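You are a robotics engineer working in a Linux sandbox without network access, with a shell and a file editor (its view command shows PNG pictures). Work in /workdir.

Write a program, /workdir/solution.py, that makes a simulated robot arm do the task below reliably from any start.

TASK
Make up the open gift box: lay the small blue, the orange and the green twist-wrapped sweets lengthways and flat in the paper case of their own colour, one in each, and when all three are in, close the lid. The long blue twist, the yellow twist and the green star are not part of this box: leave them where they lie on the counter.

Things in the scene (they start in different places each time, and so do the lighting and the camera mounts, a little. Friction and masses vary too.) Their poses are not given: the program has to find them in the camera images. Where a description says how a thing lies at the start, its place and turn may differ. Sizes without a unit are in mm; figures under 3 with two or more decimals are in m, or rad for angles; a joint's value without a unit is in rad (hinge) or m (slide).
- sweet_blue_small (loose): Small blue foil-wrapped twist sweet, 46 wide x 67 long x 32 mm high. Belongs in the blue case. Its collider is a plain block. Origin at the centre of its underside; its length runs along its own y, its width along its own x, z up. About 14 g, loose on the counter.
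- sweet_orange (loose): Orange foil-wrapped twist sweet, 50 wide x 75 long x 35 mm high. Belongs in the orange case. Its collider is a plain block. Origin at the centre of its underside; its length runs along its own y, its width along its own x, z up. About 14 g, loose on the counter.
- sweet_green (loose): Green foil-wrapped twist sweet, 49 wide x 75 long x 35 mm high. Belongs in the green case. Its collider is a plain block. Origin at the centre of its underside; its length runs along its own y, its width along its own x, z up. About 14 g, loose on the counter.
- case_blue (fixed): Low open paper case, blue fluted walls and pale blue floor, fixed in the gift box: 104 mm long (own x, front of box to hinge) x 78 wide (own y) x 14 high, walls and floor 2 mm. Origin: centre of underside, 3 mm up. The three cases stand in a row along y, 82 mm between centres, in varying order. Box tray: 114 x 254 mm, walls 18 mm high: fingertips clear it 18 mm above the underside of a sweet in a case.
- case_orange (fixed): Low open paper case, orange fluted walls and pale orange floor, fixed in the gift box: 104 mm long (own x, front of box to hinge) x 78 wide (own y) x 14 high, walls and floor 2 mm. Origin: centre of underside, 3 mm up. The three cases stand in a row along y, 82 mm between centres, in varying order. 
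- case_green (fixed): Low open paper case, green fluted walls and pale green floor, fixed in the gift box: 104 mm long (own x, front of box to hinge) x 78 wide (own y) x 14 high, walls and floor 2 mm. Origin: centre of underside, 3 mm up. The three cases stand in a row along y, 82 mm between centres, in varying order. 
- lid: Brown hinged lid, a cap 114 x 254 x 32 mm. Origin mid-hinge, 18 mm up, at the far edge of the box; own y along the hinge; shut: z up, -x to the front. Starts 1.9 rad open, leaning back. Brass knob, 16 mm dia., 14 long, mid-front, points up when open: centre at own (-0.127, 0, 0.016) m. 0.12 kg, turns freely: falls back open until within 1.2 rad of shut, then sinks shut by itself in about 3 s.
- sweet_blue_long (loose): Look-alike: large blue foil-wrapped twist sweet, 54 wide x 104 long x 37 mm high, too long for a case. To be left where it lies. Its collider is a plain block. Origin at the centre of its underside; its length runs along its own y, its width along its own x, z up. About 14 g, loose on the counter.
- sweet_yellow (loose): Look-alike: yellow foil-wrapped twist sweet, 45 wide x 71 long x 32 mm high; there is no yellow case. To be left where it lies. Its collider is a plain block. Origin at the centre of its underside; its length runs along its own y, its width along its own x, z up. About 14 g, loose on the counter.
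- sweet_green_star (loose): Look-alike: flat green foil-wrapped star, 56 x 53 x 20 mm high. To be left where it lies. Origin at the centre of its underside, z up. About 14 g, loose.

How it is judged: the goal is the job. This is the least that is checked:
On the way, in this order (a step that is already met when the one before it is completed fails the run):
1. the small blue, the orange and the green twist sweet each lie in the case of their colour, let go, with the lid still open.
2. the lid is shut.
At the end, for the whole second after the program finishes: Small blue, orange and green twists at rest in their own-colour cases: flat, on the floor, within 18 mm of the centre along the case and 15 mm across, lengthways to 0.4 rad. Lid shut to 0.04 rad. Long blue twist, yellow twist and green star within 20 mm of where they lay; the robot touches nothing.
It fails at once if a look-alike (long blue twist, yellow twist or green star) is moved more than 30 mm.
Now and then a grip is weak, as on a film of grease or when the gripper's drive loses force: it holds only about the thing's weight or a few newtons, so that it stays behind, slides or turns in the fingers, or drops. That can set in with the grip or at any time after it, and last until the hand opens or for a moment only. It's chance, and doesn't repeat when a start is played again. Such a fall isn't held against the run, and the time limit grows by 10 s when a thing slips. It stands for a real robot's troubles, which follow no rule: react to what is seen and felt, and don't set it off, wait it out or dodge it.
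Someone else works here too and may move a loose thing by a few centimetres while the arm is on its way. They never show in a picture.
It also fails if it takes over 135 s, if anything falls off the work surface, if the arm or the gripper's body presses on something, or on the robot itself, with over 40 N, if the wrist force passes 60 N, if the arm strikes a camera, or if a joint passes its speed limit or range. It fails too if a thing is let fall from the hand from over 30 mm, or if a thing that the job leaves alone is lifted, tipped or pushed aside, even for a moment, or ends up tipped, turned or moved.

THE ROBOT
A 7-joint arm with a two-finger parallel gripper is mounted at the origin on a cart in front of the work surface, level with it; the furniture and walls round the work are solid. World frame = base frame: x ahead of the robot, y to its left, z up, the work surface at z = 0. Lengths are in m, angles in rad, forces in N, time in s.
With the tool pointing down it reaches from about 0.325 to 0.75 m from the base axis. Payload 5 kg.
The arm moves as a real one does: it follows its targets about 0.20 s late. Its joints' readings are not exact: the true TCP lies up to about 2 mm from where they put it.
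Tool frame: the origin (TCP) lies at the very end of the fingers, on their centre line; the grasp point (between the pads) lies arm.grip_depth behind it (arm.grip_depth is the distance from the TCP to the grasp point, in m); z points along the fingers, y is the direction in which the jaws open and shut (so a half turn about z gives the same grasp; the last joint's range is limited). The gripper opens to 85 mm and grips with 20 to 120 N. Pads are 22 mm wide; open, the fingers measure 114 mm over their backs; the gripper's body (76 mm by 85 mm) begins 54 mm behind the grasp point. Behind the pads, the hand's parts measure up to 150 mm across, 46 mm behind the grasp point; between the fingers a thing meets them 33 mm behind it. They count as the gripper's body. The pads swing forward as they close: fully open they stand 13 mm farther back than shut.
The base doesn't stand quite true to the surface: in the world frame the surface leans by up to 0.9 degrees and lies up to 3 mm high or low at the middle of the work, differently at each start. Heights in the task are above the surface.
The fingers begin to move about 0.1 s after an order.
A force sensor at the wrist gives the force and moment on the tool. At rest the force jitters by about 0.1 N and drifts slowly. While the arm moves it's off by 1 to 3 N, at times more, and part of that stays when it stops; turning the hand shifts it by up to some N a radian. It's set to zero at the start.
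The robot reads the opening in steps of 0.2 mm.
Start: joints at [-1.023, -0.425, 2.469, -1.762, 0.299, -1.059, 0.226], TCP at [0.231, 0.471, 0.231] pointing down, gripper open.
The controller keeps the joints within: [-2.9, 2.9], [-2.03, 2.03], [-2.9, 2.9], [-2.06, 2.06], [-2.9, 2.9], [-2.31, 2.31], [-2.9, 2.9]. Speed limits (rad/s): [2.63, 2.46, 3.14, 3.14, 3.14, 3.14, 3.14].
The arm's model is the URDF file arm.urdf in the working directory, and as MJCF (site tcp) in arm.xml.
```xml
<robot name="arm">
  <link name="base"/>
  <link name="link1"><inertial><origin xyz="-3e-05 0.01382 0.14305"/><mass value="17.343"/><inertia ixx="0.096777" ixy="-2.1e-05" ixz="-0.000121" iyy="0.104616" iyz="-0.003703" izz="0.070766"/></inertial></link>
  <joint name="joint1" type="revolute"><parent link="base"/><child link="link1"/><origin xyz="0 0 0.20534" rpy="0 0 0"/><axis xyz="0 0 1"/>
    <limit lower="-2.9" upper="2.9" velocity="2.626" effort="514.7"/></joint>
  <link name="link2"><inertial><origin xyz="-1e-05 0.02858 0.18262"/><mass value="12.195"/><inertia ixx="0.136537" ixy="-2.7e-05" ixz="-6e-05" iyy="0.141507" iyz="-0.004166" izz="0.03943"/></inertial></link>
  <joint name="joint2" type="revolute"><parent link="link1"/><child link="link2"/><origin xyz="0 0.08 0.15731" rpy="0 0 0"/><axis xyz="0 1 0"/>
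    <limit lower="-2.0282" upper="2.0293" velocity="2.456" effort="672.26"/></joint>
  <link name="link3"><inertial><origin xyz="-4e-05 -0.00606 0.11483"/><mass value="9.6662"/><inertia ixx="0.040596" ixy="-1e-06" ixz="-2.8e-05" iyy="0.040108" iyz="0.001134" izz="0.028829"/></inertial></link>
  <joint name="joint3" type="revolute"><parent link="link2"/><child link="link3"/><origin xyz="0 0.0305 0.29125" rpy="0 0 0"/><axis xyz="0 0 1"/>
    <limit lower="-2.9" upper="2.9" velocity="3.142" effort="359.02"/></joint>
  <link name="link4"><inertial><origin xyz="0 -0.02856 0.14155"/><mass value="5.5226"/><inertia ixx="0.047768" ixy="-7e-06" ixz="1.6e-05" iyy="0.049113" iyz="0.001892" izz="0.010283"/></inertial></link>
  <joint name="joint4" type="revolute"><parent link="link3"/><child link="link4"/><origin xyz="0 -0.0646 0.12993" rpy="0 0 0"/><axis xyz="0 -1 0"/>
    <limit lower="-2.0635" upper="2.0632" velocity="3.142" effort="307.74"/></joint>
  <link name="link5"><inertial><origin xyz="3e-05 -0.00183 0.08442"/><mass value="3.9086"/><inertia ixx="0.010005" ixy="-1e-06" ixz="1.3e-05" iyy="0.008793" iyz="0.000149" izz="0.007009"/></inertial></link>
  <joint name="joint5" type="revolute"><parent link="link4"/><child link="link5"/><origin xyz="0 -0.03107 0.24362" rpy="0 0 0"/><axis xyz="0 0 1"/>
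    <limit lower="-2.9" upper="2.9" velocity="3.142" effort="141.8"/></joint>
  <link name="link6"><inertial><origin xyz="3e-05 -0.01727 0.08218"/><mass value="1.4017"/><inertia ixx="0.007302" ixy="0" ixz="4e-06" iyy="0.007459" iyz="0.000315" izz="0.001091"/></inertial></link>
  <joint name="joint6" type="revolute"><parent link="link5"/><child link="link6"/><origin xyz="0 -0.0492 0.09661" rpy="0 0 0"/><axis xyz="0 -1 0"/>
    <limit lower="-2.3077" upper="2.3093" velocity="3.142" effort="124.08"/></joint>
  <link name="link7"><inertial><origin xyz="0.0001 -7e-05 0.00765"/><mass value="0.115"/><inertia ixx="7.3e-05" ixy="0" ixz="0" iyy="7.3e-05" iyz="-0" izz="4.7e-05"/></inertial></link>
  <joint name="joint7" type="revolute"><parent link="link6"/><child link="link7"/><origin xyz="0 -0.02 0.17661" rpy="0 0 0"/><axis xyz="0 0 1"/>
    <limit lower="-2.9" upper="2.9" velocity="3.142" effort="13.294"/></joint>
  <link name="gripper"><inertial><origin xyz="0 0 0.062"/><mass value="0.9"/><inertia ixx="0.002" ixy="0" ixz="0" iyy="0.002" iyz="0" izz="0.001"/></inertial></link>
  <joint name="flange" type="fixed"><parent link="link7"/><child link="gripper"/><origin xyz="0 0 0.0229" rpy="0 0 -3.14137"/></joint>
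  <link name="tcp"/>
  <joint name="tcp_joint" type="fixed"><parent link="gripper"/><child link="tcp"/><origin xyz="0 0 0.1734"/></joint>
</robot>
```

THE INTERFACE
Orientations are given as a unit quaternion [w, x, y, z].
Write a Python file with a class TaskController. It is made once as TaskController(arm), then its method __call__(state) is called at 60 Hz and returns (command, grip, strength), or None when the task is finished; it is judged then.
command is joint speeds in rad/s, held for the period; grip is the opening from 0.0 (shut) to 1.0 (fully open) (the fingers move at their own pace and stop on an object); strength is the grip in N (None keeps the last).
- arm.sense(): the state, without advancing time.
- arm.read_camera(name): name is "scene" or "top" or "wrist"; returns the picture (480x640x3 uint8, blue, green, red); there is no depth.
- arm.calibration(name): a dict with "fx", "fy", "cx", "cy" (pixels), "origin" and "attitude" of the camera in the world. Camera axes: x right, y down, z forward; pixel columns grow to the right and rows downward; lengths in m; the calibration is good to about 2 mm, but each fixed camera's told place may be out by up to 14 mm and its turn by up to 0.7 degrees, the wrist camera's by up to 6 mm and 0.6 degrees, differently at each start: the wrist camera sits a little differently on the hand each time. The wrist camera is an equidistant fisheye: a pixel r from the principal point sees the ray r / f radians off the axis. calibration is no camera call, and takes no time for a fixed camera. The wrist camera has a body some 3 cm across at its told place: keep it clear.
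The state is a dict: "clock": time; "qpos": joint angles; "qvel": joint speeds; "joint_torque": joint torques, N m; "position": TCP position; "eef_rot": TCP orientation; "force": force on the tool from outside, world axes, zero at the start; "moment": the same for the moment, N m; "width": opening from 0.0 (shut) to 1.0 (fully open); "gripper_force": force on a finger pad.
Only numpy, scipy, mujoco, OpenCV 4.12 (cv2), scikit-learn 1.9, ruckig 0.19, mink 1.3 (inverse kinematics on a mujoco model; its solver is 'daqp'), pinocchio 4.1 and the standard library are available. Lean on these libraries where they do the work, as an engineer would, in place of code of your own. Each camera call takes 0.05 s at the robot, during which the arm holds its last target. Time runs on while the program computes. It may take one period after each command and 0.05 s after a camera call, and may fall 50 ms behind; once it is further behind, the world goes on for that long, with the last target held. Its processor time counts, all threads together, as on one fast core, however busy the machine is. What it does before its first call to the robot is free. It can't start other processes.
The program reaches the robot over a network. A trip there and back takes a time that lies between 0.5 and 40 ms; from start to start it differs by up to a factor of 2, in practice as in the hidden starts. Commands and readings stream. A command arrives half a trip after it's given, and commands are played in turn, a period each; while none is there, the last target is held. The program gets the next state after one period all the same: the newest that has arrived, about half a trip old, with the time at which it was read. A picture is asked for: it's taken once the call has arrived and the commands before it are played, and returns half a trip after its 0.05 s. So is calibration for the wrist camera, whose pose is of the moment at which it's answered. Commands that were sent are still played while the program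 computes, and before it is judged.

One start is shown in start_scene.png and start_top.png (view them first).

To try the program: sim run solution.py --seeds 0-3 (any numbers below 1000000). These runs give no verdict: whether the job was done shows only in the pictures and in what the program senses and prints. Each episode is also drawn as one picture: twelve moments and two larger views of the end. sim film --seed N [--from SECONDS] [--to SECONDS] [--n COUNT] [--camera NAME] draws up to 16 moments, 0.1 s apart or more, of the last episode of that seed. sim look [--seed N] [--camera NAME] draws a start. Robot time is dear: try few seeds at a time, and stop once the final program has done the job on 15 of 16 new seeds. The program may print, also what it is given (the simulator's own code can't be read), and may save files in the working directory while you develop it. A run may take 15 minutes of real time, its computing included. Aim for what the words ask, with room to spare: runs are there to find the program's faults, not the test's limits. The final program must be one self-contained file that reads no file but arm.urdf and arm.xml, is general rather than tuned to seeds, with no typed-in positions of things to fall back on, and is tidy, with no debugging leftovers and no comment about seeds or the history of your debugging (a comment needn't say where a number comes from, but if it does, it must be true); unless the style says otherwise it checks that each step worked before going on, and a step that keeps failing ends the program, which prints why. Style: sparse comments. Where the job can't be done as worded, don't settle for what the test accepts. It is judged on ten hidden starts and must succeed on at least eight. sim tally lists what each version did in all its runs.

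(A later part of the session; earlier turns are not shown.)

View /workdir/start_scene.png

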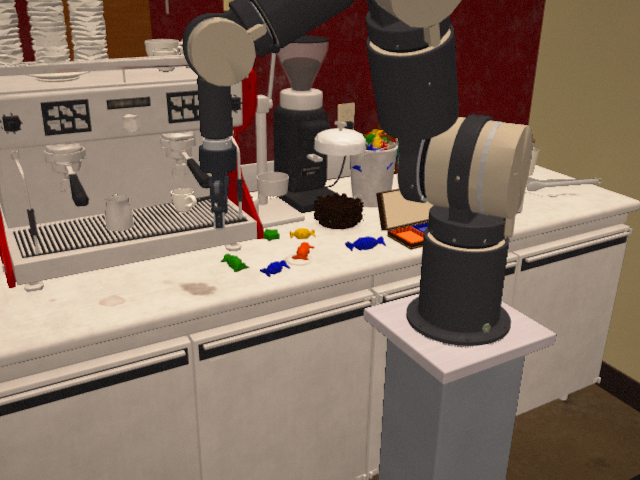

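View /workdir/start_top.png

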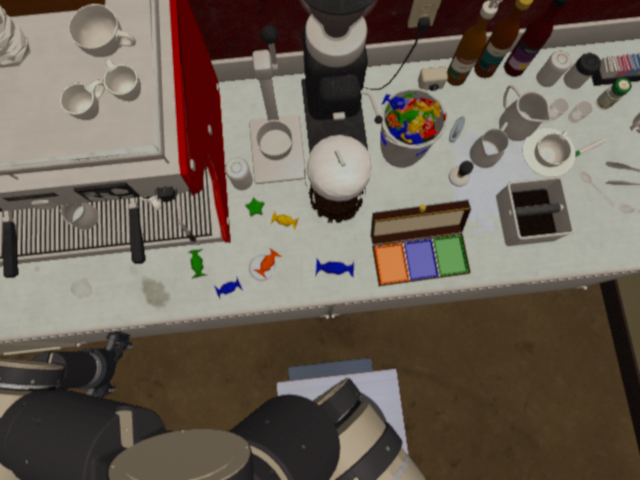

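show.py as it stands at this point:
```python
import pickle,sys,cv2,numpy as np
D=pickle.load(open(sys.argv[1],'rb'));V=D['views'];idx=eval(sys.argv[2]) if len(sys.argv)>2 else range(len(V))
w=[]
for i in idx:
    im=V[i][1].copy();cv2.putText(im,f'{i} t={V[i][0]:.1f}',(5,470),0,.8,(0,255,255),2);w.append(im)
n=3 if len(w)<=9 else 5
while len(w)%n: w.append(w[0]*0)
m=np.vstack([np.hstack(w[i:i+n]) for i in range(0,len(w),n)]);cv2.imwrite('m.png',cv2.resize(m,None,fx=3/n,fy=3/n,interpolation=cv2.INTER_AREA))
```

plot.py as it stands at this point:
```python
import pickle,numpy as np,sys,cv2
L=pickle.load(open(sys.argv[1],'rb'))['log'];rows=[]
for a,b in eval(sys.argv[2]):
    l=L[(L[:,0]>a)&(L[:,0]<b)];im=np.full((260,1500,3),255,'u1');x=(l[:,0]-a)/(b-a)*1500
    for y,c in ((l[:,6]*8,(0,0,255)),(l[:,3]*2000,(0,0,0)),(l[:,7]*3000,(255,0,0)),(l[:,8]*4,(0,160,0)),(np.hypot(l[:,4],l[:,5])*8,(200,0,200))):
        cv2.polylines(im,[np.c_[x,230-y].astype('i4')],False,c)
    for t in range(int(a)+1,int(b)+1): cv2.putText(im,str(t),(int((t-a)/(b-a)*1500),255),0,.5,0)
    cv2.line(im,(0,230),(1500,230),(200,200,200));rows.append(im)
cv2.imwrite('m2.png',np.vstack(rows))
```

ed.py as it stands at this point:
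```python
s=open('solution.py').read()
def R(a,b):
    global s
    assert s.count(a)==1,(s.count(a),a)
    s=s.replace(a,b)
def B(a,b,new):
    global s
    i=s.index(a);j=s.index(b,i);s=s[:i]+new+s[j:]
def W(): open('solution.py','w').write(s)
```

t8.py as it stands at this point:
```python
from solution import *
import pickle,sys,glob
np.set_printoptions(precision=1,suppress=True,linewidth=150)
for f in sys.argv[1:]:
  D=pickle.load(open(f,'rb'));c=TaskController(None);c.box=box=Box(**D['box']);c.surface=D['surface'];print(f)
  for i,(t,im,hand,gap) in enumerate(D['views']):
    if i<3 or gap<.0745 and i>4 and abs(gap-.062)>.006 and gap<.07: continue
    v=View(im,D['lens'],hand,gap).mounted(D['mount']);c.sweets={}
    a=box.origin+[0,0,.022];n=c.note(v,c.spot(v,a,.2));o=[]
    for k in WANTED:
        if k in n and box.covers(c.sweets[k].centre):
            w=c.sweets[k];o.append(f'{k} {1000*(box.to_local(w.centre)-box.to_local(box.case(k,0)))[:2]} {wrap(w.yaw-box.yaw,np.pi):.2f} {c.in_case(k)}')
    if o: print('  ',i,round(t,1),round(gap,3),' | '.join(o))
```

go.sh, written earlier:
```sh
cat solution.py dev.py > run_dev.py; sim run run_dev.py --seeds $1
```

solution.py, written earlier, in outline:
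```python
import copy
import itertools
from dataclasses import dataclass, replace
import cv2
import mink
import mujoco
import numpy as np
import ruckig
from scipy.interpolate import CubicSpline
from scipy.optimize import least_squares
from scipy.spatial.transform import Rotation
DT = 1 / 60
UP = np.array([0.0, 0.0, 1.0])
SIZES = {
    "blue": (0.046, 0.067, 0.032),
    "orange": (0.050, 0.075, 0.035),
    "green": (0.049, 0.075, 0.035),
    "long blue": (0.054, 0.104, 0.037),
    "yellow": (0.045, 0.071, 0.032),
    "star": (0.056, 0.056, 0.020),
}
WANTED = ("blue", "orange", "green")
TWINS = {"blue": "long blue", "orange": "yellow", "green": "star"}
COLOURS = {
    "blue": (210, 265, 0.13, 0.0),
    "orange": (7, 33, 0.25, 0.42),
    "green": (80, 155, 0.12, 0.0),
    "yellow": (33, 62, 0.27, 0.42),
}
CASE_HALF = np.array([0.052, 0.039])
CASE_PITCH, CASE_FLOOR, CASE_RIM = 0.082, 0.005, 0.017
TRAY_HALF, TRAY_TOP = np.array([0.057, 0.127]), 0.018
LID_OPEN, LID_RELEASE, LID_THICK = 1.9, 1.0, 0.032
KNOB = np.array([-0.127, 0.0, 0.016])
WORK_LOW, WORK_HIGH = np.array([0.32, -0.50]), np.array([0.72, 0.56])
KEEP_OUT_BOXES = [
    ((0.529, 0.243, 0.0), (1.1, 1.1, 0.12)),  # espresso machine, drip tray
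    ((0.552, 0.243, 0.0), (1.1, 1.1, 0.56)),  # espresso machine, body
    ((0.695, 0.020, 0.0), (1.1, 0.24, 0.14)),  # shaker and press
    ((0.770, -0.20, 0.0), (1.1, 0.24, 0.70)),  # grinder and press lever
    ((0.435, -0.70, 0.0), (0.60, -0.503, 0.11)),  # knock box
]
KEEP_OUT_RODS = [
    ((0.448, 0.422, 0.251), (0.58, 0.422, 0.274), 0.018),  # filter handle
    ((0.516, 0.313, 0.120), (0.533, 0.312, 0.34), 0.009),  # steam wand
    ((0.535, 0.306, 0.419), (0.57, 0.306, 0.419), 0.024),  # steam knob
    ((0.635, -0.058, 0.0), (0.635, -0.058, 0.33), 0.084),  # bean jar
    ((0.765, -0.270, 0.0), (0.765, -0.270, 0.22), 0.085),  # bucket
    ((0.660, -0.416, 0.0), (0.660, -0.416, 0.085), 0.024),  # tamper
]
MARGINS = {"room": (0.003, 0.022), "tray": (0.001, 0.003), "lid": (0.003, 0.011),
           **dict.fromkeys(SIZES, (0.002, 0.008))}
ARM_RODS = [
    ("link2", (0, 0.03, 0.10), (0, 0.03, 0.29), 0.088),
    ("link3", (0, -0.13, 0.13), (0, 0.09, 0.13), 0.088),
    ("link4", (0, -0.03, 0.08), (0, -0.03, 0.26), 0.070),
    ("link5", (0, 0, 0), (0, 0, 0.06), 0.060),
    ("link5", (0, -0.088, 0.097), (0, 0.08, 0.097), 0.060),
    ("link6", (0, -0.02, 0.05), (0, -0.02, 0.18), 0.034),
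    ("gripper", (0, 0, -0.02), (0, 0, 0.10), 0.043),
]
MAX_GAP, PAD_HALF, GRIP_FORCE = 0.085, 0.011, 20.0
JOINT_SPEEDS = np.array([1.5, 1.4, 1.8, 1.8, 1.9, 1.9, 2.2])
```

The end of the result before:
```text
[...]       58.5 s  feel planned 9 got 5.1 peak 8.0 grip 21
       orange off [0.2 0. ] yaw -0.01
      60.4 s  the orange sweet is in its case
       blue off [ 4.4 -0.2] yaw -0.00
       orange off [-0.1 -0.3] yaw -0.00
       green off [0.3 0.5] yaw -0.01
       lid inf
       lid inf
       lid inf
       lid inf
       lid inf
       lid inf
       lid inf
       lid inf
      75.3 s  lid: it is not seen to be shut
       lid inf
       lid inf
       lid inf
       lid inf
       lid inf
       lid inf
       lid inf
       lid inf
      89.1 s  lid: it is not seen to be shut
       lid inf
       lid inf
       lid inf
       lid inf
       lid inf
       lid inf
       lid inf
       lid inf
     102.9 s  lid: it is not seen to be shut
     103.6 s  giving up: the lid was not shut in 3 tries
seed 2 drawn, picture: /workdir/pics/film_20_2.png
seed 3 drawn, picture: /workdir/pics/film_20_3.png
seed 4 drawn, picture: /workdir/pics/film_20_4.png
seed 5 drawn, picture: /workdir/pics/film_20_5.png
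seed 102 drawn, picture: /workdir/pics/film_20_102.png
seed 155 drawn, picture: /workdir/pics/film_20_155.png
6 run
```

```bash
cd /workdir; python show.py d/r_0.2208* '[3,17,18]'; cp m.png m3.png; python show.py d/r_0.2307* '[10,11,12,17,18]'; python plot.py d/r_0.2561* '[(10,28),(28,46),(46,62),(60,72)]'
```

View /workdir/m3.png

View /workdir/m.png

View /workdir/m2.png

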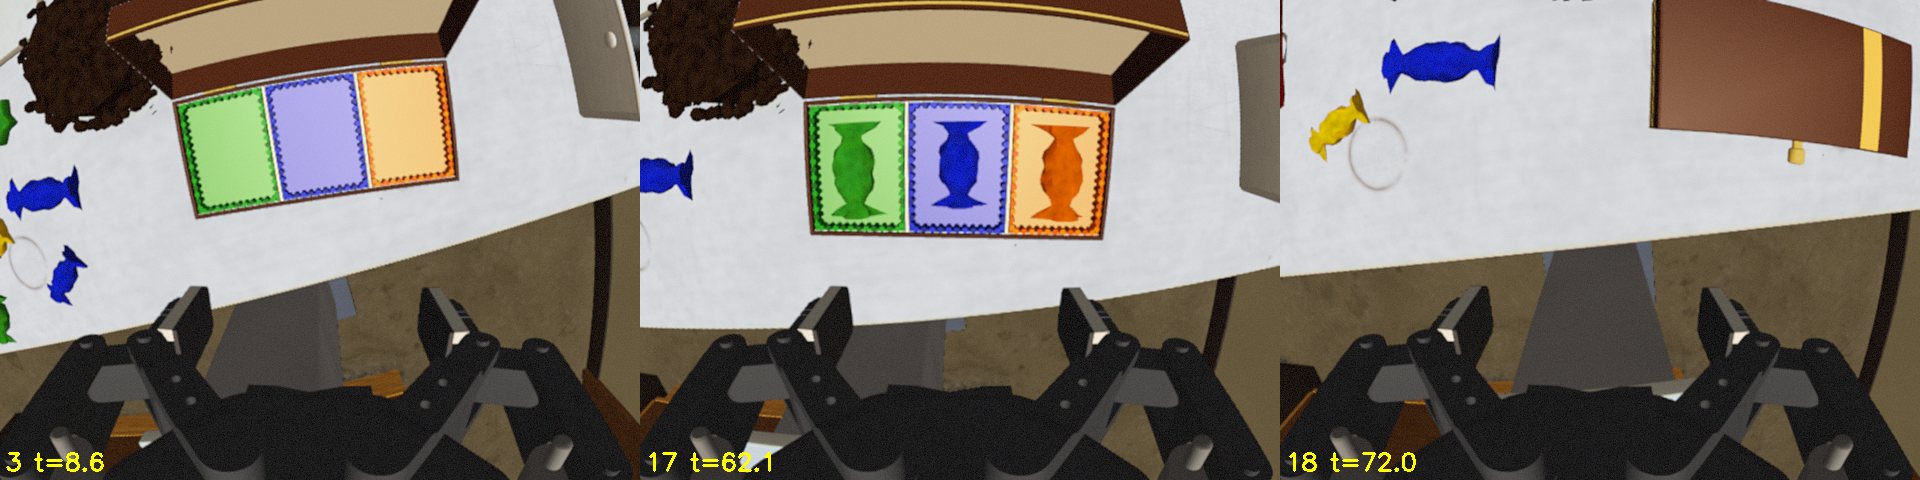

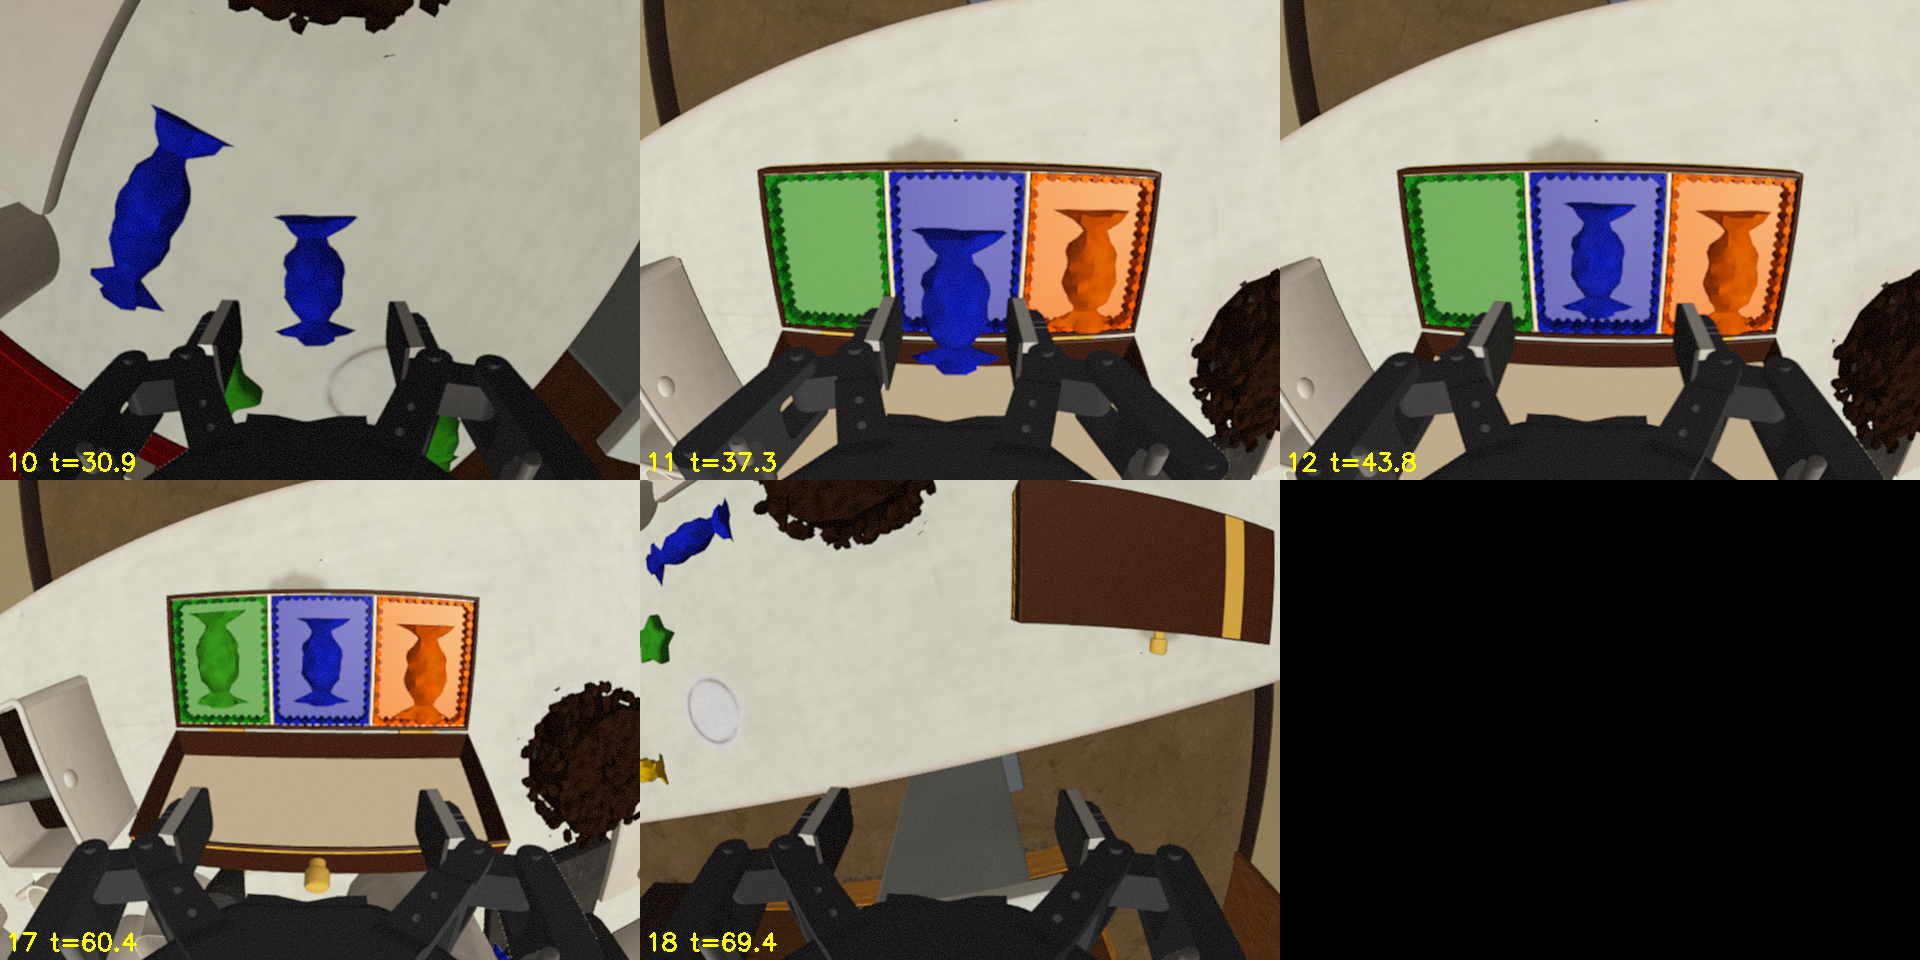

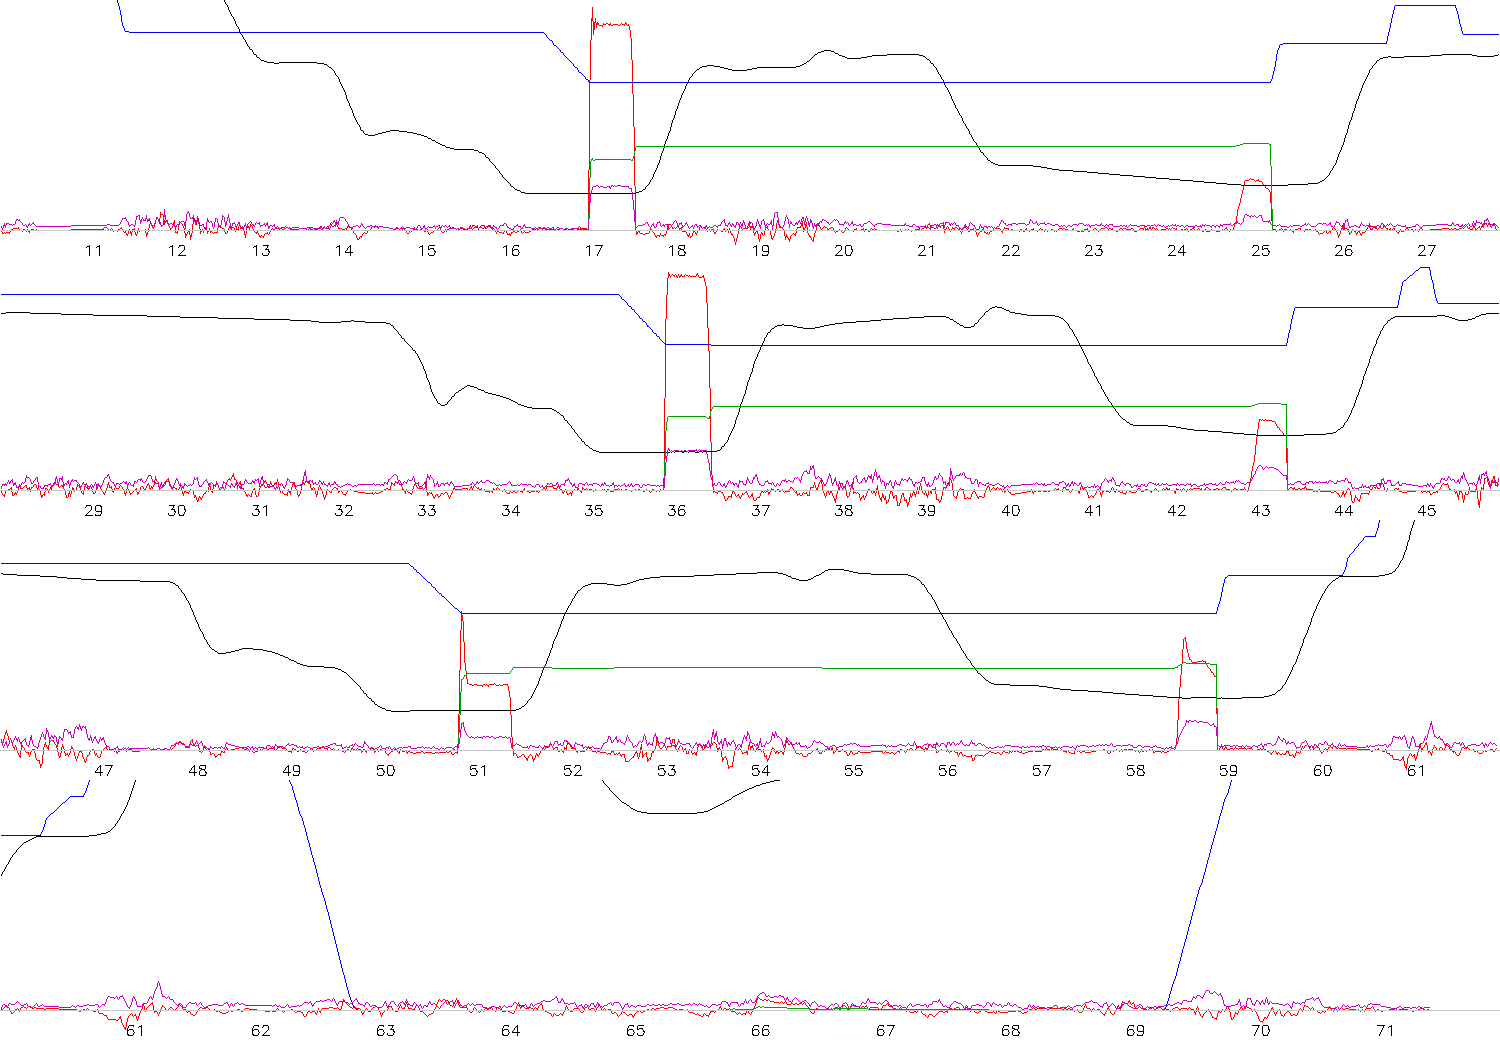

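```bash
cd /workdir; python - <<'E'
from ed import *
R('chart.morph(chart.paper("orange") & (chart.bgr.max(-1) > 0.5), cv2.MORPH_OPEN, 0.005)','chart.morph(chart.masks["yellow"], cv2.MORPH_OPEN, 0.005)')
R("lid_angle()) < 0.03","lid_angle()) < 0.035")
R("np.where(floor & self.paper(colour), white, 0)","np.where(floor & (self.bgr.max(-1) > white + 0.12), white, 0)")
B("    def paper(self","    def cases(","")
R('''            solid = self.morph(self.paper(colour), cv2.MORPH_CLOSE, 0.003)
''','''            # In strong light the pale orange floor looks yellow.
            paper = self.masks[colour] | (self.masks["yellow"] & (colour == "orange"))
            solid = self.morph(paper, cv2.MORPH_CLOSE, 0.003)
''')
R('''CASE_PITCH, CASE_FLOOR, CASE_RIM = 0.082, 0.005, 0.017
''','''CASE_PITCH, CASE_FLOOR, CASE_RIM = 0.082, 0.005, 0.017
CASE_OUTLINE = 0.0145  # height at which a case's coloured outline appears to lie
''')
R("moved.case(name, 0)[:2], CASE_RIM)","moved.case(name, 0)[:2], CASE_OUTLINE)")
R('''        for self.gap in np.arange(grasp.gap, grasp.span - 0.004, -0.03 * DT):
            yield self.target
''','''        # The pads swing forward as they close; rising a little spares the sweet their push.
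        start, way = self.target, self.planner.line(self.target, grasp.pos + 0.0025 * UP)[-1] - self.target
        for gap in np.arange(grasp.gap, grasp.span - 0.004, -0.03 * DT):
            self.gap = gap
            yield start + way * np.clip((grasp.span + 0.005 - gap) / 0.009, 0, 1)
''')
R("grasp.pos + 0.003 * UP, 0.03","grasp.pos + 0.004 * UP, 0.03")
R('''            for knots in self.planner.route(self.target, q):
                yield from self.follow(knots, 0.4)''','''            for knots in self.planner.route(self.target, q):
                yield from self.follow(knots, 0.4, shortest=0.55)''')
R("def follow(self, knots, speed, span=None):","def follow(self, knots, speed, span=None, shortest=0.2):")
R(".min(), 5.0)",".min(), 1 / shortest)")
R("TILTS = (0.0, 0.15, -0.15, 0.3, 0.45, 0.6, 0.75)  # further back, the camera would look too slantwise","""TILTS = (0.0, 0.15, -0.15, 0.3, 0.45, 0.6, 0.75, -0.45, -0.6)
BLIND_TILT = -0.2  # tilted further back, the camera looks too slantwise to be of use""")
R("(2.5 * (quarter % 2) + 3 * abs(tilt) + 70","(2.5 * (quarter % 2) + 3 * abs(tilt) + 4 * (tilt < BLIND_TILT) + 70")
B('''        height = HOVER
        for _ in range(6):''','''            old, grasp =''','''        height, checked = HOVER, False
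        for _ in range(6):
            blind = grasp.style[1] < BLIND_TILT
            if blind and not checked:
                yield from self.travel(self.viewpoint(grasp.sweet.centre, 0.12))
            else:
                self.gap = grasp.gap
                yield from self.travel(self.planner.solve(grasp.q, grasp.pos + height * UP, grasp.rot))
                if blind:
                    return grasp
            if name not in (yield from self.look(grasp.sweet.centre)):
                raise Retry("it is not where it was seen")
            checked = True
''')
R('''            if moved < 0.015 and turned < 0.25:
                height = LOW_HOVER
            else:
                height = HOVER
                yield from self.line(old.pos + HOVER * UP, 0.15)
''','''            steady = moved < 0.015 and turned < 0.25 and not blind
            if height == LOW_HOVER and not steady:
                yield from self.line(old.pos + HOVER * UP, 0.15)
            height = LOW_HOVER if steady else HOVER
''')
W()
E
cat > t9.py <<'E'
from solution import *
import pickle,glob
for f in glob.glob('d/r_*'):
  D=pickle.load(open(f,'rb'));c=TaskController(None);c.box=Box(**D['box']);c.surface=D['surface'];t,im,hand,gap=D['views'][-1]
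  def snap():
      return View(im,D['lens'],hand,gap).mounted(D['mount']);yield
  c.snap=snap
  try: next(c.lid_angle())
  except StopIteration as e: print(f,round(e.value,3))
E
python t9.py; python t8.py d/r_0.2208* d/r_0.2307*; OMP_NUM_THREADS=1 OPENBLAS_NUM_THREADS=1 python t2.py | grep -E "FAIL|PARK|, -0\.[46]|^[0-9.]+ [0-9.]+$"
```

```text
d/r_0.2574_0.0312.pkl 0.065
d/r_0.2285_0.0130.pkl 0.0
d/r_0.2208_0.0089.pkl 0.005
d/r_0.2307_0.0046.pkl 0.025
d/r_0.2536_0.0088.pkl 0.02
d/r_0.2514_0.0266.pkl inf
d/r_0.2561_0.0316.pkl 0.01
d/r_0.2567_0.0083.pkl 0.01
d/r_0.2208_0.0089.pkl
   8 26.1 0.071 blue [ 2.6 -0.1] 0.02 True
   12 42.8 0.074 green [-0.9  0.5] -0.02 True
   16 60.4 0.075 orange [0.4 0.1] -0.01 True
   17 62.1 0.085 blue [ 4.4 -0.2] -0.00 True | orange [-0.1 -0.3] -0.00 True | green [0.3 0.5] -0.01 True
   18 72.0 0.085 orange [ 5.1 13. ] -0.00 False
   20 73.0 0.085 orange [ 6.5 12.9] 0.00 False
   22 73.9 0.085 orange [ 6.1 12.8] -0.00 False
   23 74.3 0.085 orange [ 5.9 12.9] -0.00 False
   24 74.8 0.085 orange [ 6.4 12.9] 0.00 False
   25 75.3 0.085 orange [ 6.7 12.9] -0.00 False
   26 85.8 0.085 orange [ 5.9 12.9] 0.00 False
   27 86.3 0.085 orange [ 7.1 12.9] -0.00 False
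   29 87.2 0.085 orange [ 5.9 12.9] -0.00 False
   34 99.6 0.085 orange [ 6.2 13. ] -0.00 False
   35 100.1 0.085 orange [ 6.6 12.9] 0.00 False
   36 100.6 0.085 orange [ 6.2 12.9] 0.00 False
   38 101.5 0.085 orange [ 6.4 12.8] 0.00 False
   39 102.0 0.085 orange [ 6.5 12.8] 0.00 False
   41 102.9 0.085 orange [ 6.4 12.8] 0.01 False
d/r_0.2307_0.0046.pkl
   8 27.3 0.075 orange [3.5 0.3] -0.01 True
   12 43.8 0.071 blue [-0.4  0.2] -0.01 True
   16 58.8 0.074 orange [5.8 0.6] 0.12 True | green [0.5 0. ] 0.00 True
   17 60.4 0.085 blue [-0.1  0.5] -0.01 True | orange [6.3 1. ] 0.02 True | green [-1.9 -0.1] -0.01 True
107 0.6 green [0.488 0.446] 1.21 (1, -0.6, 0.012, 0.016, 0.017)
118 0.4 FAIL grasp orange [0.598 0.209] -0.64 there is no room for the hand
147 0.8 orange [0.614 0.205] 0.02 (1, -0.45, 0, 0.016, 0.017)
0.42008205499999973 2.074137639000001
```

```bash
cd /workdir; rm d/r_*; sh go.sh 1000-1007 | grep -v "held\|  [a-z]* off\|is in its case\|drawn"
```

```text
seed 1000: ran (72.24 s, 2.33 s of it while the program computed)
  peaks (forces smoothed over 0.04 s; joint_speed as a share of its limit): {'wrist_N': 20.14, 'joint_speed': 0.68}; upsets: ['sweet_blue_small was moved 30 mm at 2.0 s']
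  printed:
      10.3 s  surface [-0.0044  0.0088 -0.0105] mount [ 0.0751  0.0036 -0.1391] box [ 0.4713 -0.2417  0.0023] -0.182 ['star', 'long blue', 'blue', 'orange', 'yellow', 'green']
    LOG d/r_0.2015_0.0398.pkl
      18.8 s  picked green [0.4994 0.0525 0.017 ] 1.39 (0, 0.0, 0, 0.016, 0.017) w 0.0481
      25.2 s  feel planned 9 got 7.6 peak 6.4 grip 23
      34.8 s  picked orange [0.3959 0.1699 0.0148] 1.00 (0, 0.0, 0, 0.016, 0.017) w 0.0490
      41.3 s  feel planned 9 got 7.6 peak 5.4 grip 21
      51.2 s  picked blue [0.453  0.3743 0.0117] 0.14 (2, 0.45, 0, 0.016, 0.017) w 0.0454
      58.4 s  feel planned 9 got 8.2 peak 23.0 grip 21
       lid -0.020
      70.6 s  done: three sweets packed and the lid shut
seed 1001: ran (77.48 s, 2.68 s of it while the program computed)
  peaks (forces smoothed over 0.04 s; joint_speed as a share of its limit): {'wrist_N': 10.98, 'joint_speed': 0.69}; upsets: ['sweet_blue_small was moved 31 mm at 13.1 s']
  printed:
      10.5 s  surface [ 0.0032 -0.0064  0.0046] mount [ 0.077   0.0009 -0.1422] box [ 0.4581 -0.3348 -0.0013] 0.212 ['star', 'long blue', 'blue', 'orange', 'yellow', 'green']
    LOG d/r_0.2609_-0.0125.pkl
      20.8 s  picked blue [0.5891 0.1872 0.0163] 0.80 (0, 0.6, 0, 0.016, 0.017) w 0.0457
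      28.0 s  feel planned 9 got 9.3 peak 12.7 grip 21
      37.5 s  picked green [0.4    0.2096 0.0191] 0.58 (2, 0.0, 0, 0.016, 0.017) w 0.0486
      45.6 s  feel planned 9 got 10.9 peak 1.3 grip 3
      55.4 s  picked orange [0.4015 0.3589 0.0198] -1.09 (2, 0.0, 0, 0.016, 0.017) w 0.0490
      63.6 s  feel planned 9 got 10.4 peak 2.8 grip 22
       lid 0.000
      75.8 s  done: three sweets packed and the lid shut
seed 1002: ran (71.19 s, 2.62 s of it while the program computed)
  peaks (forces smoothed over 0.04 s; joint_speed as a share of its limit): {'wrist_N': 20.3, 'joint_speed': 0.69}
  printed:
      10.7 s  surface [ 0.003  -0.0017 -0.0045] mount [ 0.073   0.0035 -0.1374] box [ 0.485  -0.3303  0.0037] -0.065 ['star', 'orange', 'yellow', 'long blue', 'green', 'blue']
    LOG d/r_0.2456_0.0200.pkl
      19.1 s  picked green [ 0.496  -0.1097  0.0202] 1.50 (0, 0.45, -0.012, 0.016, 0.017) w 0.0481
      24.8 s  feel planned 9 got 8.1 peak 16.0 grip 22
      34.2 s  picked orange [0.408 0.197 0.019] 0.83 (0, 0.0, 0, 0.016, 0.017) w 0.0486
      39.8 s  feel planned 9 got 2.0 peak 23.9 grip 29
      49.7 s  picked blue [0.4791 0.3057 0.0169] -0.80 (2, 0.3, -0.012, 0.016, 0.017) w 0.0454
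      57.0 s  feel planned 9 got 7.6 peak 17.9 grip 22
       lid -0.005
      69.5 s  done: three sweets packed and the lid shut
seed 1003: ran (73.33 s, 2.4 s of it while the program computed)
  peaks (forces smoothed over 0.04 s; joint_speed as a share of its limit): {'wrist_N': 14.92, 'joint_speed': 0.69}; upsets: ['sweet_blue_small was moved 34 mm at 3.3 s']
  printed:
      10.7 s  surface [ 0.0075 -0.01    0.0138] mount [ 0.0777  0.0027 -0.142 ] box [ 0.4597 -0.3044 -0.0013] 0.085 ['star', 'long blue', 'green', 'blue', 'orange', 'yellow']
    LOG d/r_0.2155_0.0266.pkl
      18.5 s  picked blue [0.5221 0.1198 0.0199] -1.00 (2, 0.0, 0, 0.011, 0.017) w 0.0454
      24.5 s  feel planned 9 got 5.2 peak 14.5 grip 22
      34.2 s  picked orange [0.4432 0.1261 0.0223] 1.31 (0, 0.0, 0, 0.016, 0.017) w 0.0490
      39.9 s  feel planned 9 got 6.3 peak 14.7 grip 22
      49.6 s  picked green [0.4676 0.286  0.0242] 0.43 (0, -0.15, 0, 0.016, 0.017) w 0.0481
      59.5 s  feel planned 22 got 16.9 peak 17.4 grip 23
       lid 0.015
      71.7 s  done: three sweets packed and the lid shut
seed 1004: ran (71.38 s, 2.2 s of it while the program computed)
  peaks (forces smoothed over 0.04 s; joint_speed as a share of its limit): {'wrist_N': 17.48, 'joint_speed': 0.68}; upsets: ['sweet_blue_small was moved 32 mm at 3.1 s']
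  printed:
      10.7 s  surface [-0.0021  0.0039  0.0088] mount [ 0.0768  0.0039 -0.1369] box [ 0.4402 -0.3098 -0.0031] -0.081 ['star', 'long blue', 'blue', 'yellow', 'orange', 'green']
    LOG d/r_0.2283_0.0083.pkl
      18.2 s  picked orange [ 0.4724 -0.1205  0.0162] -0.35 (2, 0.0, 0, 0.016, 0.017) w 0.0490
      24.3 s  feel planned 9 got 8.6 peak 2.4 grip 20
      33.6 s  picked green [0.5485 0.0774 0.0183] 1.33 (0, 0.0, 0, 0.016, 0.017) w 0.0481
      40.5 s  feel planned 9 got 8.3 peak 18.2 grip 22
      49.9 s  picked blue [0.413  0.1671 0.017 ] 0.90 (0, 0.0, 0, 0.016, 0.017) w 0.0454
      57.3 s  feel planned 9 got 9.0 peak 15.2 grip 22
       lid 0.000
      69.7 s  done: three sweets packed and the lid shut
seed 1005: ran (71.98 s, 2.29 s of it while the program computed)
  peaks (forces smoothed over 0.04 s; joint_speed as a share of its limit): {'wrist_N': 8.63, 'joint_speed': 0.67}
  printed:
      10.6 s  surface [-0.0015  0.0037  0.0082] mount [ 0.0714  0.0019 -0.1381] box [ 0.4494 -0.2161 -0.0017] 0.083 ['star', 'long blue', 'blue', 'yellow', 'green', 'orange']
    LOG d/r_0.2131_-0.0216.pkl
      18.8 s  picked blue [0.4437 0.0322 0.0164] 1.05 (0, 0.0, 0, 0.016, 0.017) w 0.0454
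      25.4 s  feel planned 9 got 9.6 peak 9.9 grip 21
      34.2 s  picked orange [0.5461 0.0902 0.0187] -1.00 (0, 0.0, 0, 0.016, 0.017) w 0.0493
      41.4 s  feel planned 9 got 10.8 peak 0.9 grip 5
      50.7 s  picked green [0.4475 0.2081 0.0193] -0.79 (2, 0.15, 0, 0.016, 0.017) w 0.0481
      58.0 s  feel planned 9 got 9.6 peak 6.7 grip 22
       lid -0.005
      70.3 s  done: three sweets packed and the lid shut
seed 1006: ran (74.17 s, 2.62 s of it while the program computed)
  peaks (forces smoothed over 0.04 s; joint_speed as a share of its limit): {'wrist_N': 12.65, 'joint_speed': 0.68}; upsets: ['sweet_blue_small was moved 27 mm at 2.2 s']
  printed:
      10.3 s  surface [-0.0012  0.0042  0.0082] mount [ 0.0719  0.0056 -0.1454] box [ 0.4623 -0.2421 -0.0013] -0.153 ['star', 'long blue', 'blue', 'green', 'orange', 'yellow']
    LOG d/r_0.2208_0.0036.pkl
      18.4 s  picked orange [0.4615 0.0262 0.0184] 0.77 (0, 0.0, 0, 0.016, 0.017) w 0.0495
      25.6 s  feel planned 9 got 10.8 peak 0.6 grip 4
      36.0 s  picked green [0.6107 0.0892 0.0196] 0.15 (2, 0.45, -0.024, 0.011, 0.017) w 0.0481
      43.1 s  feel planned 9 got 10.2 peak 14.0 grip 22
      52.5 s  picked blue [0.4238 0.248  0.0186] 0.05 (2, 0.0, 0, 0.016, 0.017) w 0.0457
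      60.1 s  feel planned 9 got 10.1 peak 14.0 grip 22
       lid -0.015
      72.5 s  done: three sweets packed and the lid shut
seed 1007: ran (76.37 s, 2.62 s of it while the program computed)
  peaks (forces smoothed over 0.04 s; joint_speed as a share of its limit): {'wrist_N': 7.92, 'joint_speed': 0.67}; upsets: ['sweet_blue_small was moved 19 mm at 3.2 s']
  printed:
      10.7 s  surface [-0.0026  0.0056 -0.0053] mount [ 0.0714  0.0054 -0.1426] box [ 0.4492 -0.2254  0.0012] -0.192 ['star', 'orange', 'blue', 'long blue', 'green', 'yellow']
    LOG d/r_0.2278_0.0170.pkl
      19.0 s  picked green [0.511  0.0852 0.0174] 0.97 (0, 0.15, 0, 0.016, 0.017) w 0.0481
      25.6 s  feel planned 9 got 8.9 peak 6.7 grip 22
      36.4 s  picked blue [0.5837 0.1925 0.0157] 0.06 (3, 0.3, -0.012, 0.016, 0.017) w 0.0657
      45.3 s  feel planned 9 got 9.0 peak 8.6 grip 23
      55.3 s  picked orange [0.3946 0.2891 0.0156] 1.55 (0, 0.0, -0.024, 0.016, 0.017) w 0.0490
      62.4 s  feel planned 9 got 9.7 peak 2.3 grip 22
       lid -0.010
      74.7 s  done: three sweets packed and the lid shut
8 run
```

```bash
cd /workdir; cat > fin.py <<'E'
import pickle,glob,cv2,numpy as np,os
w=[]
for f in sorted(glob.glob('d/r_*'),key=os.path.getmtime):
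    V=pickle.load(open(f,'rb'))['views'];k=max(i for i in range(1,len(V)) if V[i][0]-V[i-1][0]>7.5)
    a=np.hstack([V[k-1][1][40:340,120:520],cv2.resize(V[-1][1][:300,240:],(400,300))[:,200:]]);cv2.putText(a,f[4:18],(5,290),0,.6,(0,255,255),2);w.append(a)
while len(w)%3: w.append(w[0]*0)
cv2.imwrite('m.png',np.vstack([np.hstack(w[i:i+3]) for i in range(0,len(w),3)]))
E
python fin.py; ls -t pics | head -9
```

View /workdir/m.png

```text
film_28_1007.png
film_28_1006.png
film_28_1005.png
film_28_1004.png
film_28_1003.png
film_28_1002.png
film_28_1001.png
film_28_1000.png
film_20_155.png
```

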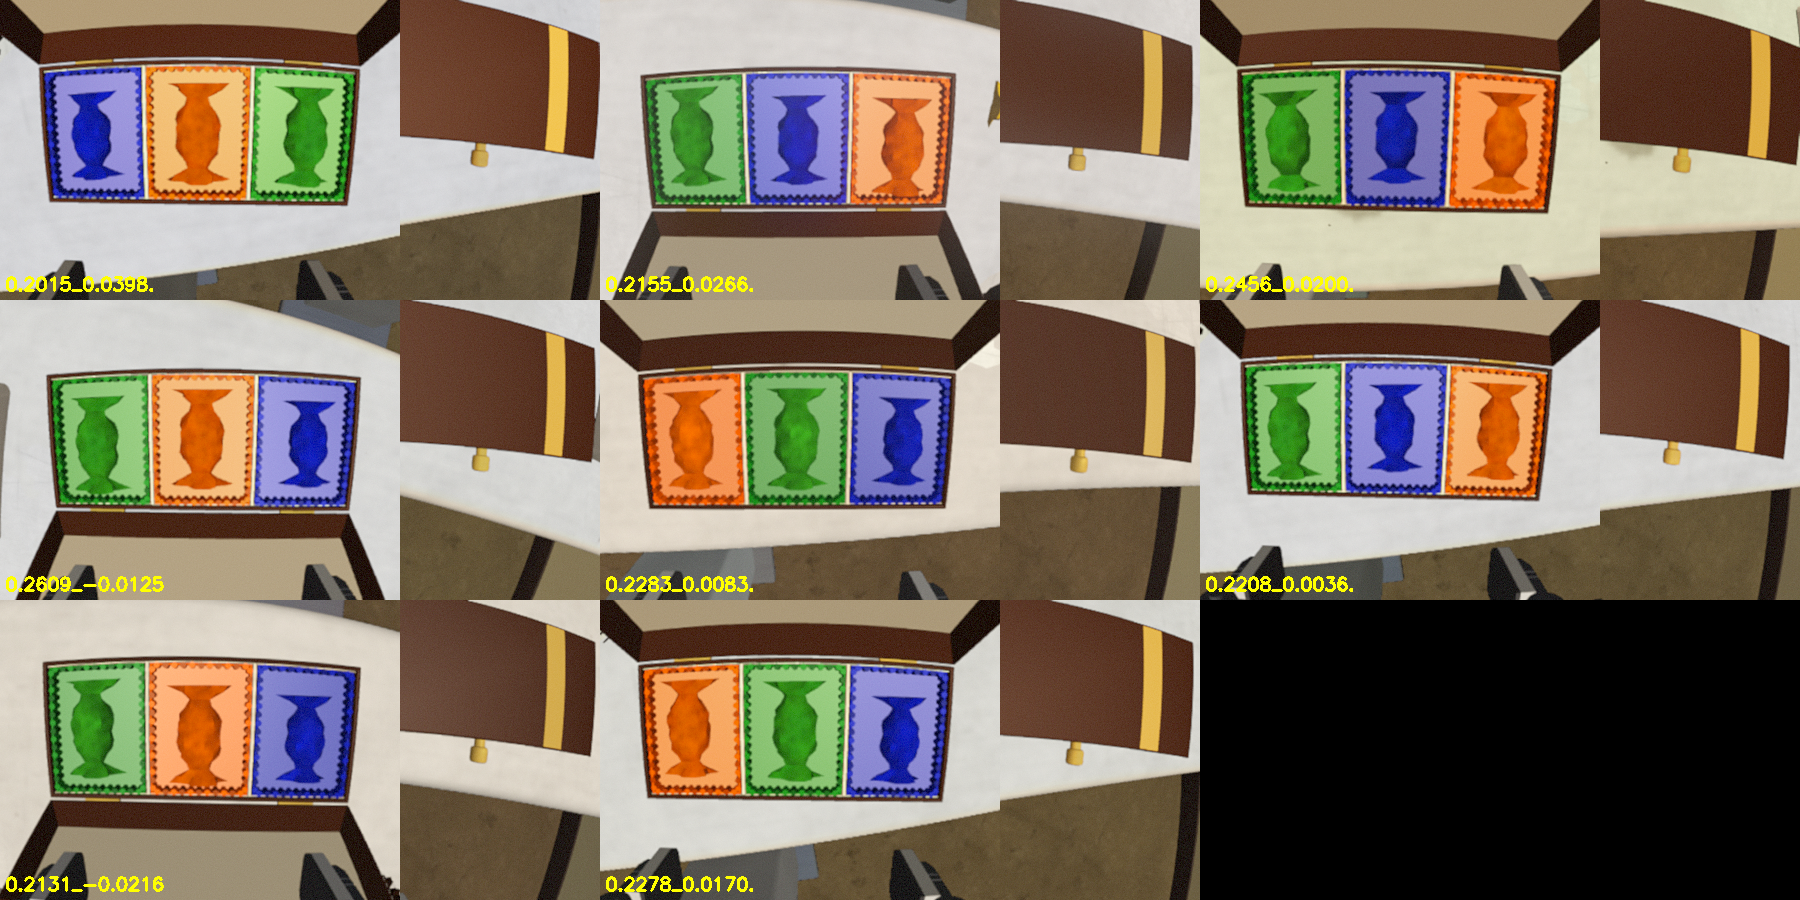

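```bash
cd /workdir; rm d/r_*; cat > inj.py <<'E'

_B2 = TaskController
class TaskController(_B2):
    n=0; until=0; armed=None
    def pick(s,name):
        s.n+=1
        s.armed={1:'box',3:'mid',5:'lift'}.get(s.n)
        return (yield from super().pick(name))
    def __call__(s,st):
        out=super().__call__(st)
        if out is None: return None
        p=st['position']
        if s.armed and s.gap==0 and st['gripper_force']>2:
            if (s.armed=='lift' and p[2]>.03) or (s.armed=='mid' and p[2]>.07 and p[1]<0.04) or (s.armed=='box' and p[2]>.07 and s.box.covers(p,-.01)):
                print('   INJECT',s.armed,round(st['clock'],1),p); s.armed=None; s.until=st['clock']+.2; s.w=st['width']+.04
        return (out[0],s.w,out[2]) if st['clock']<s.until else out
E
cat solution.py dev.py inj.py > run_inj.py; sim run run_inj.py --seeds 1003,1005,1006 | grep -v "held\|drawn";  sh go.sh 107,147 | grep -v "held\|is in its case\|drawn"
```

```text
seed 1003: ran (61.23 s, 4.01 s of it while the program computed)
  peaks (forces smoothed over 0.04 s; joint_speed as a share of its limit): {'wrist_N': 1.41, 'joint_speed': 0.69}; upsets: ['sweet_blue_small was moved 34 mm at 3.3 s']
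  printed:
      10.6 s  surface [ 0.0072 -0.0093  0.0124] mount [ 0.0779  0.0027 -0.1419] box [ 0.4598 -0.3044 -0.0008] 0.086 ['star', 'long blue', 'green', 'blue', 'orange', 'yellow']
    LOG d/r_0.2155_0.0266.pkl
      18.4 s  picked blue [0.5221 0.1197 0.0199] -1.01 (2, 0.0, 0, 0.011, 0.017) w 0.0454
       INJECT box 19.8 [ 0.4041 -0.1946  0.0831]
      20.5 s  blue sweet: the sweet slipped out
       blue off [-6.5 65.3] yaw 1.26
      33.4 s  blue sweet: it is not where it was seen
       blue off [-9.2 64.7] yaw 1.21
      39.6 s  blue sweet: it is not where it was seen
       blue off [-9.3 64.8] yaw 1.23
      45.8 s  blue sweet: it is not where it was seen
       blue off [-9.3 64.7] yaw 1.24
      52.0 s  blue sweet: it is not where it was seen
       blue off [-9.3 65.2] yaw 1.23
      58.2 s  blue sweet: it is not where it was seen
      59.6 s  giving up: the blue sweet was not packed in 6 tries
seed 1005: ran (103.85 s, 3.27 s of it while the program computed)
  peaks (forces smoothed over 0.04 s; joint_speed as a share of its limit): {'wrist_N': 25.34, 'joint_speed': 0.67}
  printed:
      10.6 s  surface [-0.0015  0.0037  0.0082] mount [ 0.0714  0.0019 -0.1381] box [ 0.4494 -0.2161 -0.0017] 0.083 ['star', 'long blue', 'blue', 'yellow', 'green', 'orange']
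    LOG d/r_0.2131_-0.0216.pkl
      18.8 s  picked blue [0.4437 0.0322 0.0164] 1.05 (0, 0.0, 0, 0.016, 0.017) w 0.0454
       INJECT box 19.9 [ 0.4263 -0.1011  0.0812]
      21.1 s  blue sweet: the sweet slipped out
       blue off [ 16.2 -13. ] yaw -0.04
      30.1 s  picked blue [ 0.4588 -0.1454  0.02  ] 0.07 (2, 0.0, 0, 0.016, 0.017) w 0.0454
      39.0 s  feel planned 22 got 22.0 peak 27.9 grip 21
       blue off [-0.  -0.4] yaw -0.02
      40.9 s  the blue sweet is in its case
      47.9 s  picked orange [0.5461 0.0903 0.0187] -1.00 (0, 0.0, 0, 0.016, 0.017) w 0.0490
       INJECT mid 48.8 [0.4637 0.0388 0.0816]
      49.5 s  orange sweet: the sweet slipped out
      58.3 s  picked orange [ 0.4344 -0.0199  0.0174] 1.00 (0, 0.0, 0, 0.016, 0.017) w 0.0490
      64.9 s  feel planned 9 got 9.7 peak 9.0 grip 22
       orange off [2.3 0.1] yaw 0.00
      66.8 s  the orange sweet is in its case
       INJECT lift 73.8 [0.4486 0.2059 0.0312]
      74.3 s  green sweet: the sweet slipped out
      82.7 s  picked green [0.4449 0.204  0.0193] -0.63 (2, 0.0, 0, 0.016, 0.017) w 0.0481
      89.9 s  feel planned 9 got 9.0 peak 7.1 grip 22
       green off [-1.  -0.8] yaw -0.01
      91.5 s  the green sweet is in its case
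       blue off [ 1.2 -0.2] yaw -0.01
       orange off [ 3.4 -0. ] yaw -0.01
       green off [-2.3  0.3] yaw -0.01
       lid -0.005
     102.2 s  done: three sweets packed and the lid shut
seed 1006: ran (127.14 s, 4.22 s of it while the program computed)
  peaks (forces smoothed over 0.04 s; joint_speed as a share of its limit): {'wrist_N': 26.59, 'joint_speed': 0.68}; upsets: ['sweet_blue_small was moved 27 mm at 2.2 s']
  printed:
      10.3 s  surface [-0.0012  0.0042  0.0082] mount [ 0.0719  0.0056 -0.1454] box [ 0.4623 -0.2421 -0.0013] -0.153 ['star', 'long blue', 'blue', 'green', 'orange', 'yellow']
    LOG d/r_0.2208_0.0036.pkl
      18.5 s  picked orange [0.4616 0.0262 0.0184] 0.77 (0, 0.0, 0, 0.016, 0.017) w 0.0490
       INJECT box 19.4 [ 0.4337 -0.124   0.0814]
      20.1 s  orange sweet: the sweet slipped out
       orange off [ 5.8 66.6] yaw -0.01
      28.9 s  picked orange [ 0.465  -0.2567  0.0211] -0.16 (2, 0.0, 0, 0.016, 0.017) w 0.0493
      37.6 s  feel planned 22 got 21.5 peak 13.9 grip 26
       orange off [-0.1  1.2] yaw -0.02
      39.6 s  the orange sweet is in its case
      48.0 s  picked green [0.6107 0.0892 0.0196] 0.15 (2, 0.45, -0.024, 0.011, 0.017) w 0.0481
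       INJECT mid 49.0 [0.4771 0.0396 0.0851]
      49.6 s  green sweet: the sweet slipped out
      58.0 s  picked green [ 0.4336 -0.0816  0.0174] 0.73 (2, 0.0, 0, 0.016, 0.017) w 0.0484
      68.1 s  feel planned 22 got 22.7 peak 8.8 grip 20
       green off [34.1  1.9] yaw 0.01
      70.0 s  green sweet: to be gripped anew
       INJECT lift 76.1 [ 0.505  -0.1642  0.0301]
      76.6 s  green sweet: the sweet slipped out
       green off [13.  -1.3] yaw -0.20
      86.4 s  picked green [ 0.4851 -0.1634  0.022 ] -0.32 (2, 0.0, 0, 0.016, 0.017) w 0.0484
      95.8 s  feel planned 22 got 23.9 peak 1.1 grip 17
       green off [0.9 0.7] yaw 0.00
      97.8 s  the green sweet is in its case
     105.5 s  picked blue [0.4237 0.248  0.0186] 0.05 (2, 0.0, 0, 0.016, 0.017) w 0.0454
     113.1 s  feel planned 9 got 10.1 peak 14.2 grip 22
       blue off [ 2.1 -0.2] yaw 0.01
     115.0 s  the blue sweet is in its case
       blue off [ 2.2 -0.1] yaw -0.01
       orange off [1.3 1.5] yaw -0.02
       green off [3.5 0.1] yaw -0.01
       lid -0.020
     125.5 s  done: three sweets packed and the lid shut
3 run
seed 107: ran (83.18 s, 2.63 s of it while the program computed)
  peaks (forces smoothed over 0.04 s; joint_speed as a share of its limit): {'wrist_N': 13.91, 'joint_speed': 0.68}
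  printed:
      10.3 s  surface [ 0.0018 -0.0005 -0.0074] mount [ 0.0754  0.0019 -0.1433] box [ 0.4776 -0.2519  0.0034] 0.137 ['star', 'green', 'orange', 'long blue', 'yellow', 'blue']
    LOG d/r_0.2237_0.0093.pkl
      18.2 s  picked orange [0.4696 0.2052 0.0175] -0.02 (2, 0.0, 0, 0.016, 0.017) w 0.0493
      25.8 s  feel planned 9 got 10.8 peak 1.0 grip 9
       orange off [-0.6 -0. ] yaw -0.01
      35.8 s  picked blue [0.4403 0.2938 0.0154] -0.16 (0, 0.0, 0, 0.016, 0.017) w 0.0454
      43.9 s  feel planned 9 got 10.6 peak 9.0 grip 21
       blue off [ 2.4 -0.1] yaw -0.01
      54.4 s  picked green [0.4815 0.4451 0.0158] 1.23 (1, -0.6, 0, 0.016, 0.017) w 0.0740
      66.5 s  feel planned 22 got 23.9 peak 15.2 grip 25
      68.0 s  green sweet: it is not seen where it was put
       green off [-4.1  0.6] yaw -0.01
       blue off [2.8 0.2] yaw -0.01
       orange off [-1.7  0.2] yaw -0.01
       green off [-5.1 -0.6] yaw -0.00
       lid -0.010
      81.5 s  done: three sweets packed and the lid shut
seed 147: ran (82.54 s, 5.67 s of it while the program computed)
  peaks (forces smoothed over 0.04 s; joint_speed as a share of its limit): {'wrist_N': 15.34, 'joint_speed': 0.68}; upsets: ['sweet_blue_small was moved 27 mm at 2.2 s']
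  printed:
      10.3 s  surface [0.0003 0.0019 0.0007] mount [ 0.0748  0.0024 -0.1467] box [ 0.495  -0.2274  0.0011] 0.038 ['star', 'long blue', 'blue', 'orange', 'green', 'yellow']
    LOG d/r_0.2237_0.0384.pkl
      18.7 s  picked green [0.5228 0.1042 0.0189] 1.19 (0, 0.15, 0, 0.016, 0.017) w 0.0481
      25.4 s  feel planned 9 got 8.9 peak 17.1 grip 23
       green off [ 1.7 -0.4] yaw -0.01
      35.5 s  picked orange [0.6104 0.2054 0.0191] 0.06 (1, -0.45, 0, 0.016, 0.017) w 0.0740
      47.4 s  feel planned 22 got 21.9 peak 13.2 grip 25
       orange off [-4.5  3.9] yaw -0.05
      54.6 s  blue sweet: it is not where it was seen
      58.8 s  blue sweet: there is no room for the hand
      65.3 s  blue sweet: it is not where it was seen
      69.5 s  blue sweet: there is no room for the hand
      76.0 s  blue sweet: it is not where it was seen
      80.2 s  blue sweet: there is no room for the hand
      80.9 s  giving up: the blue sweet was not packed in 6 tries
2 run
```

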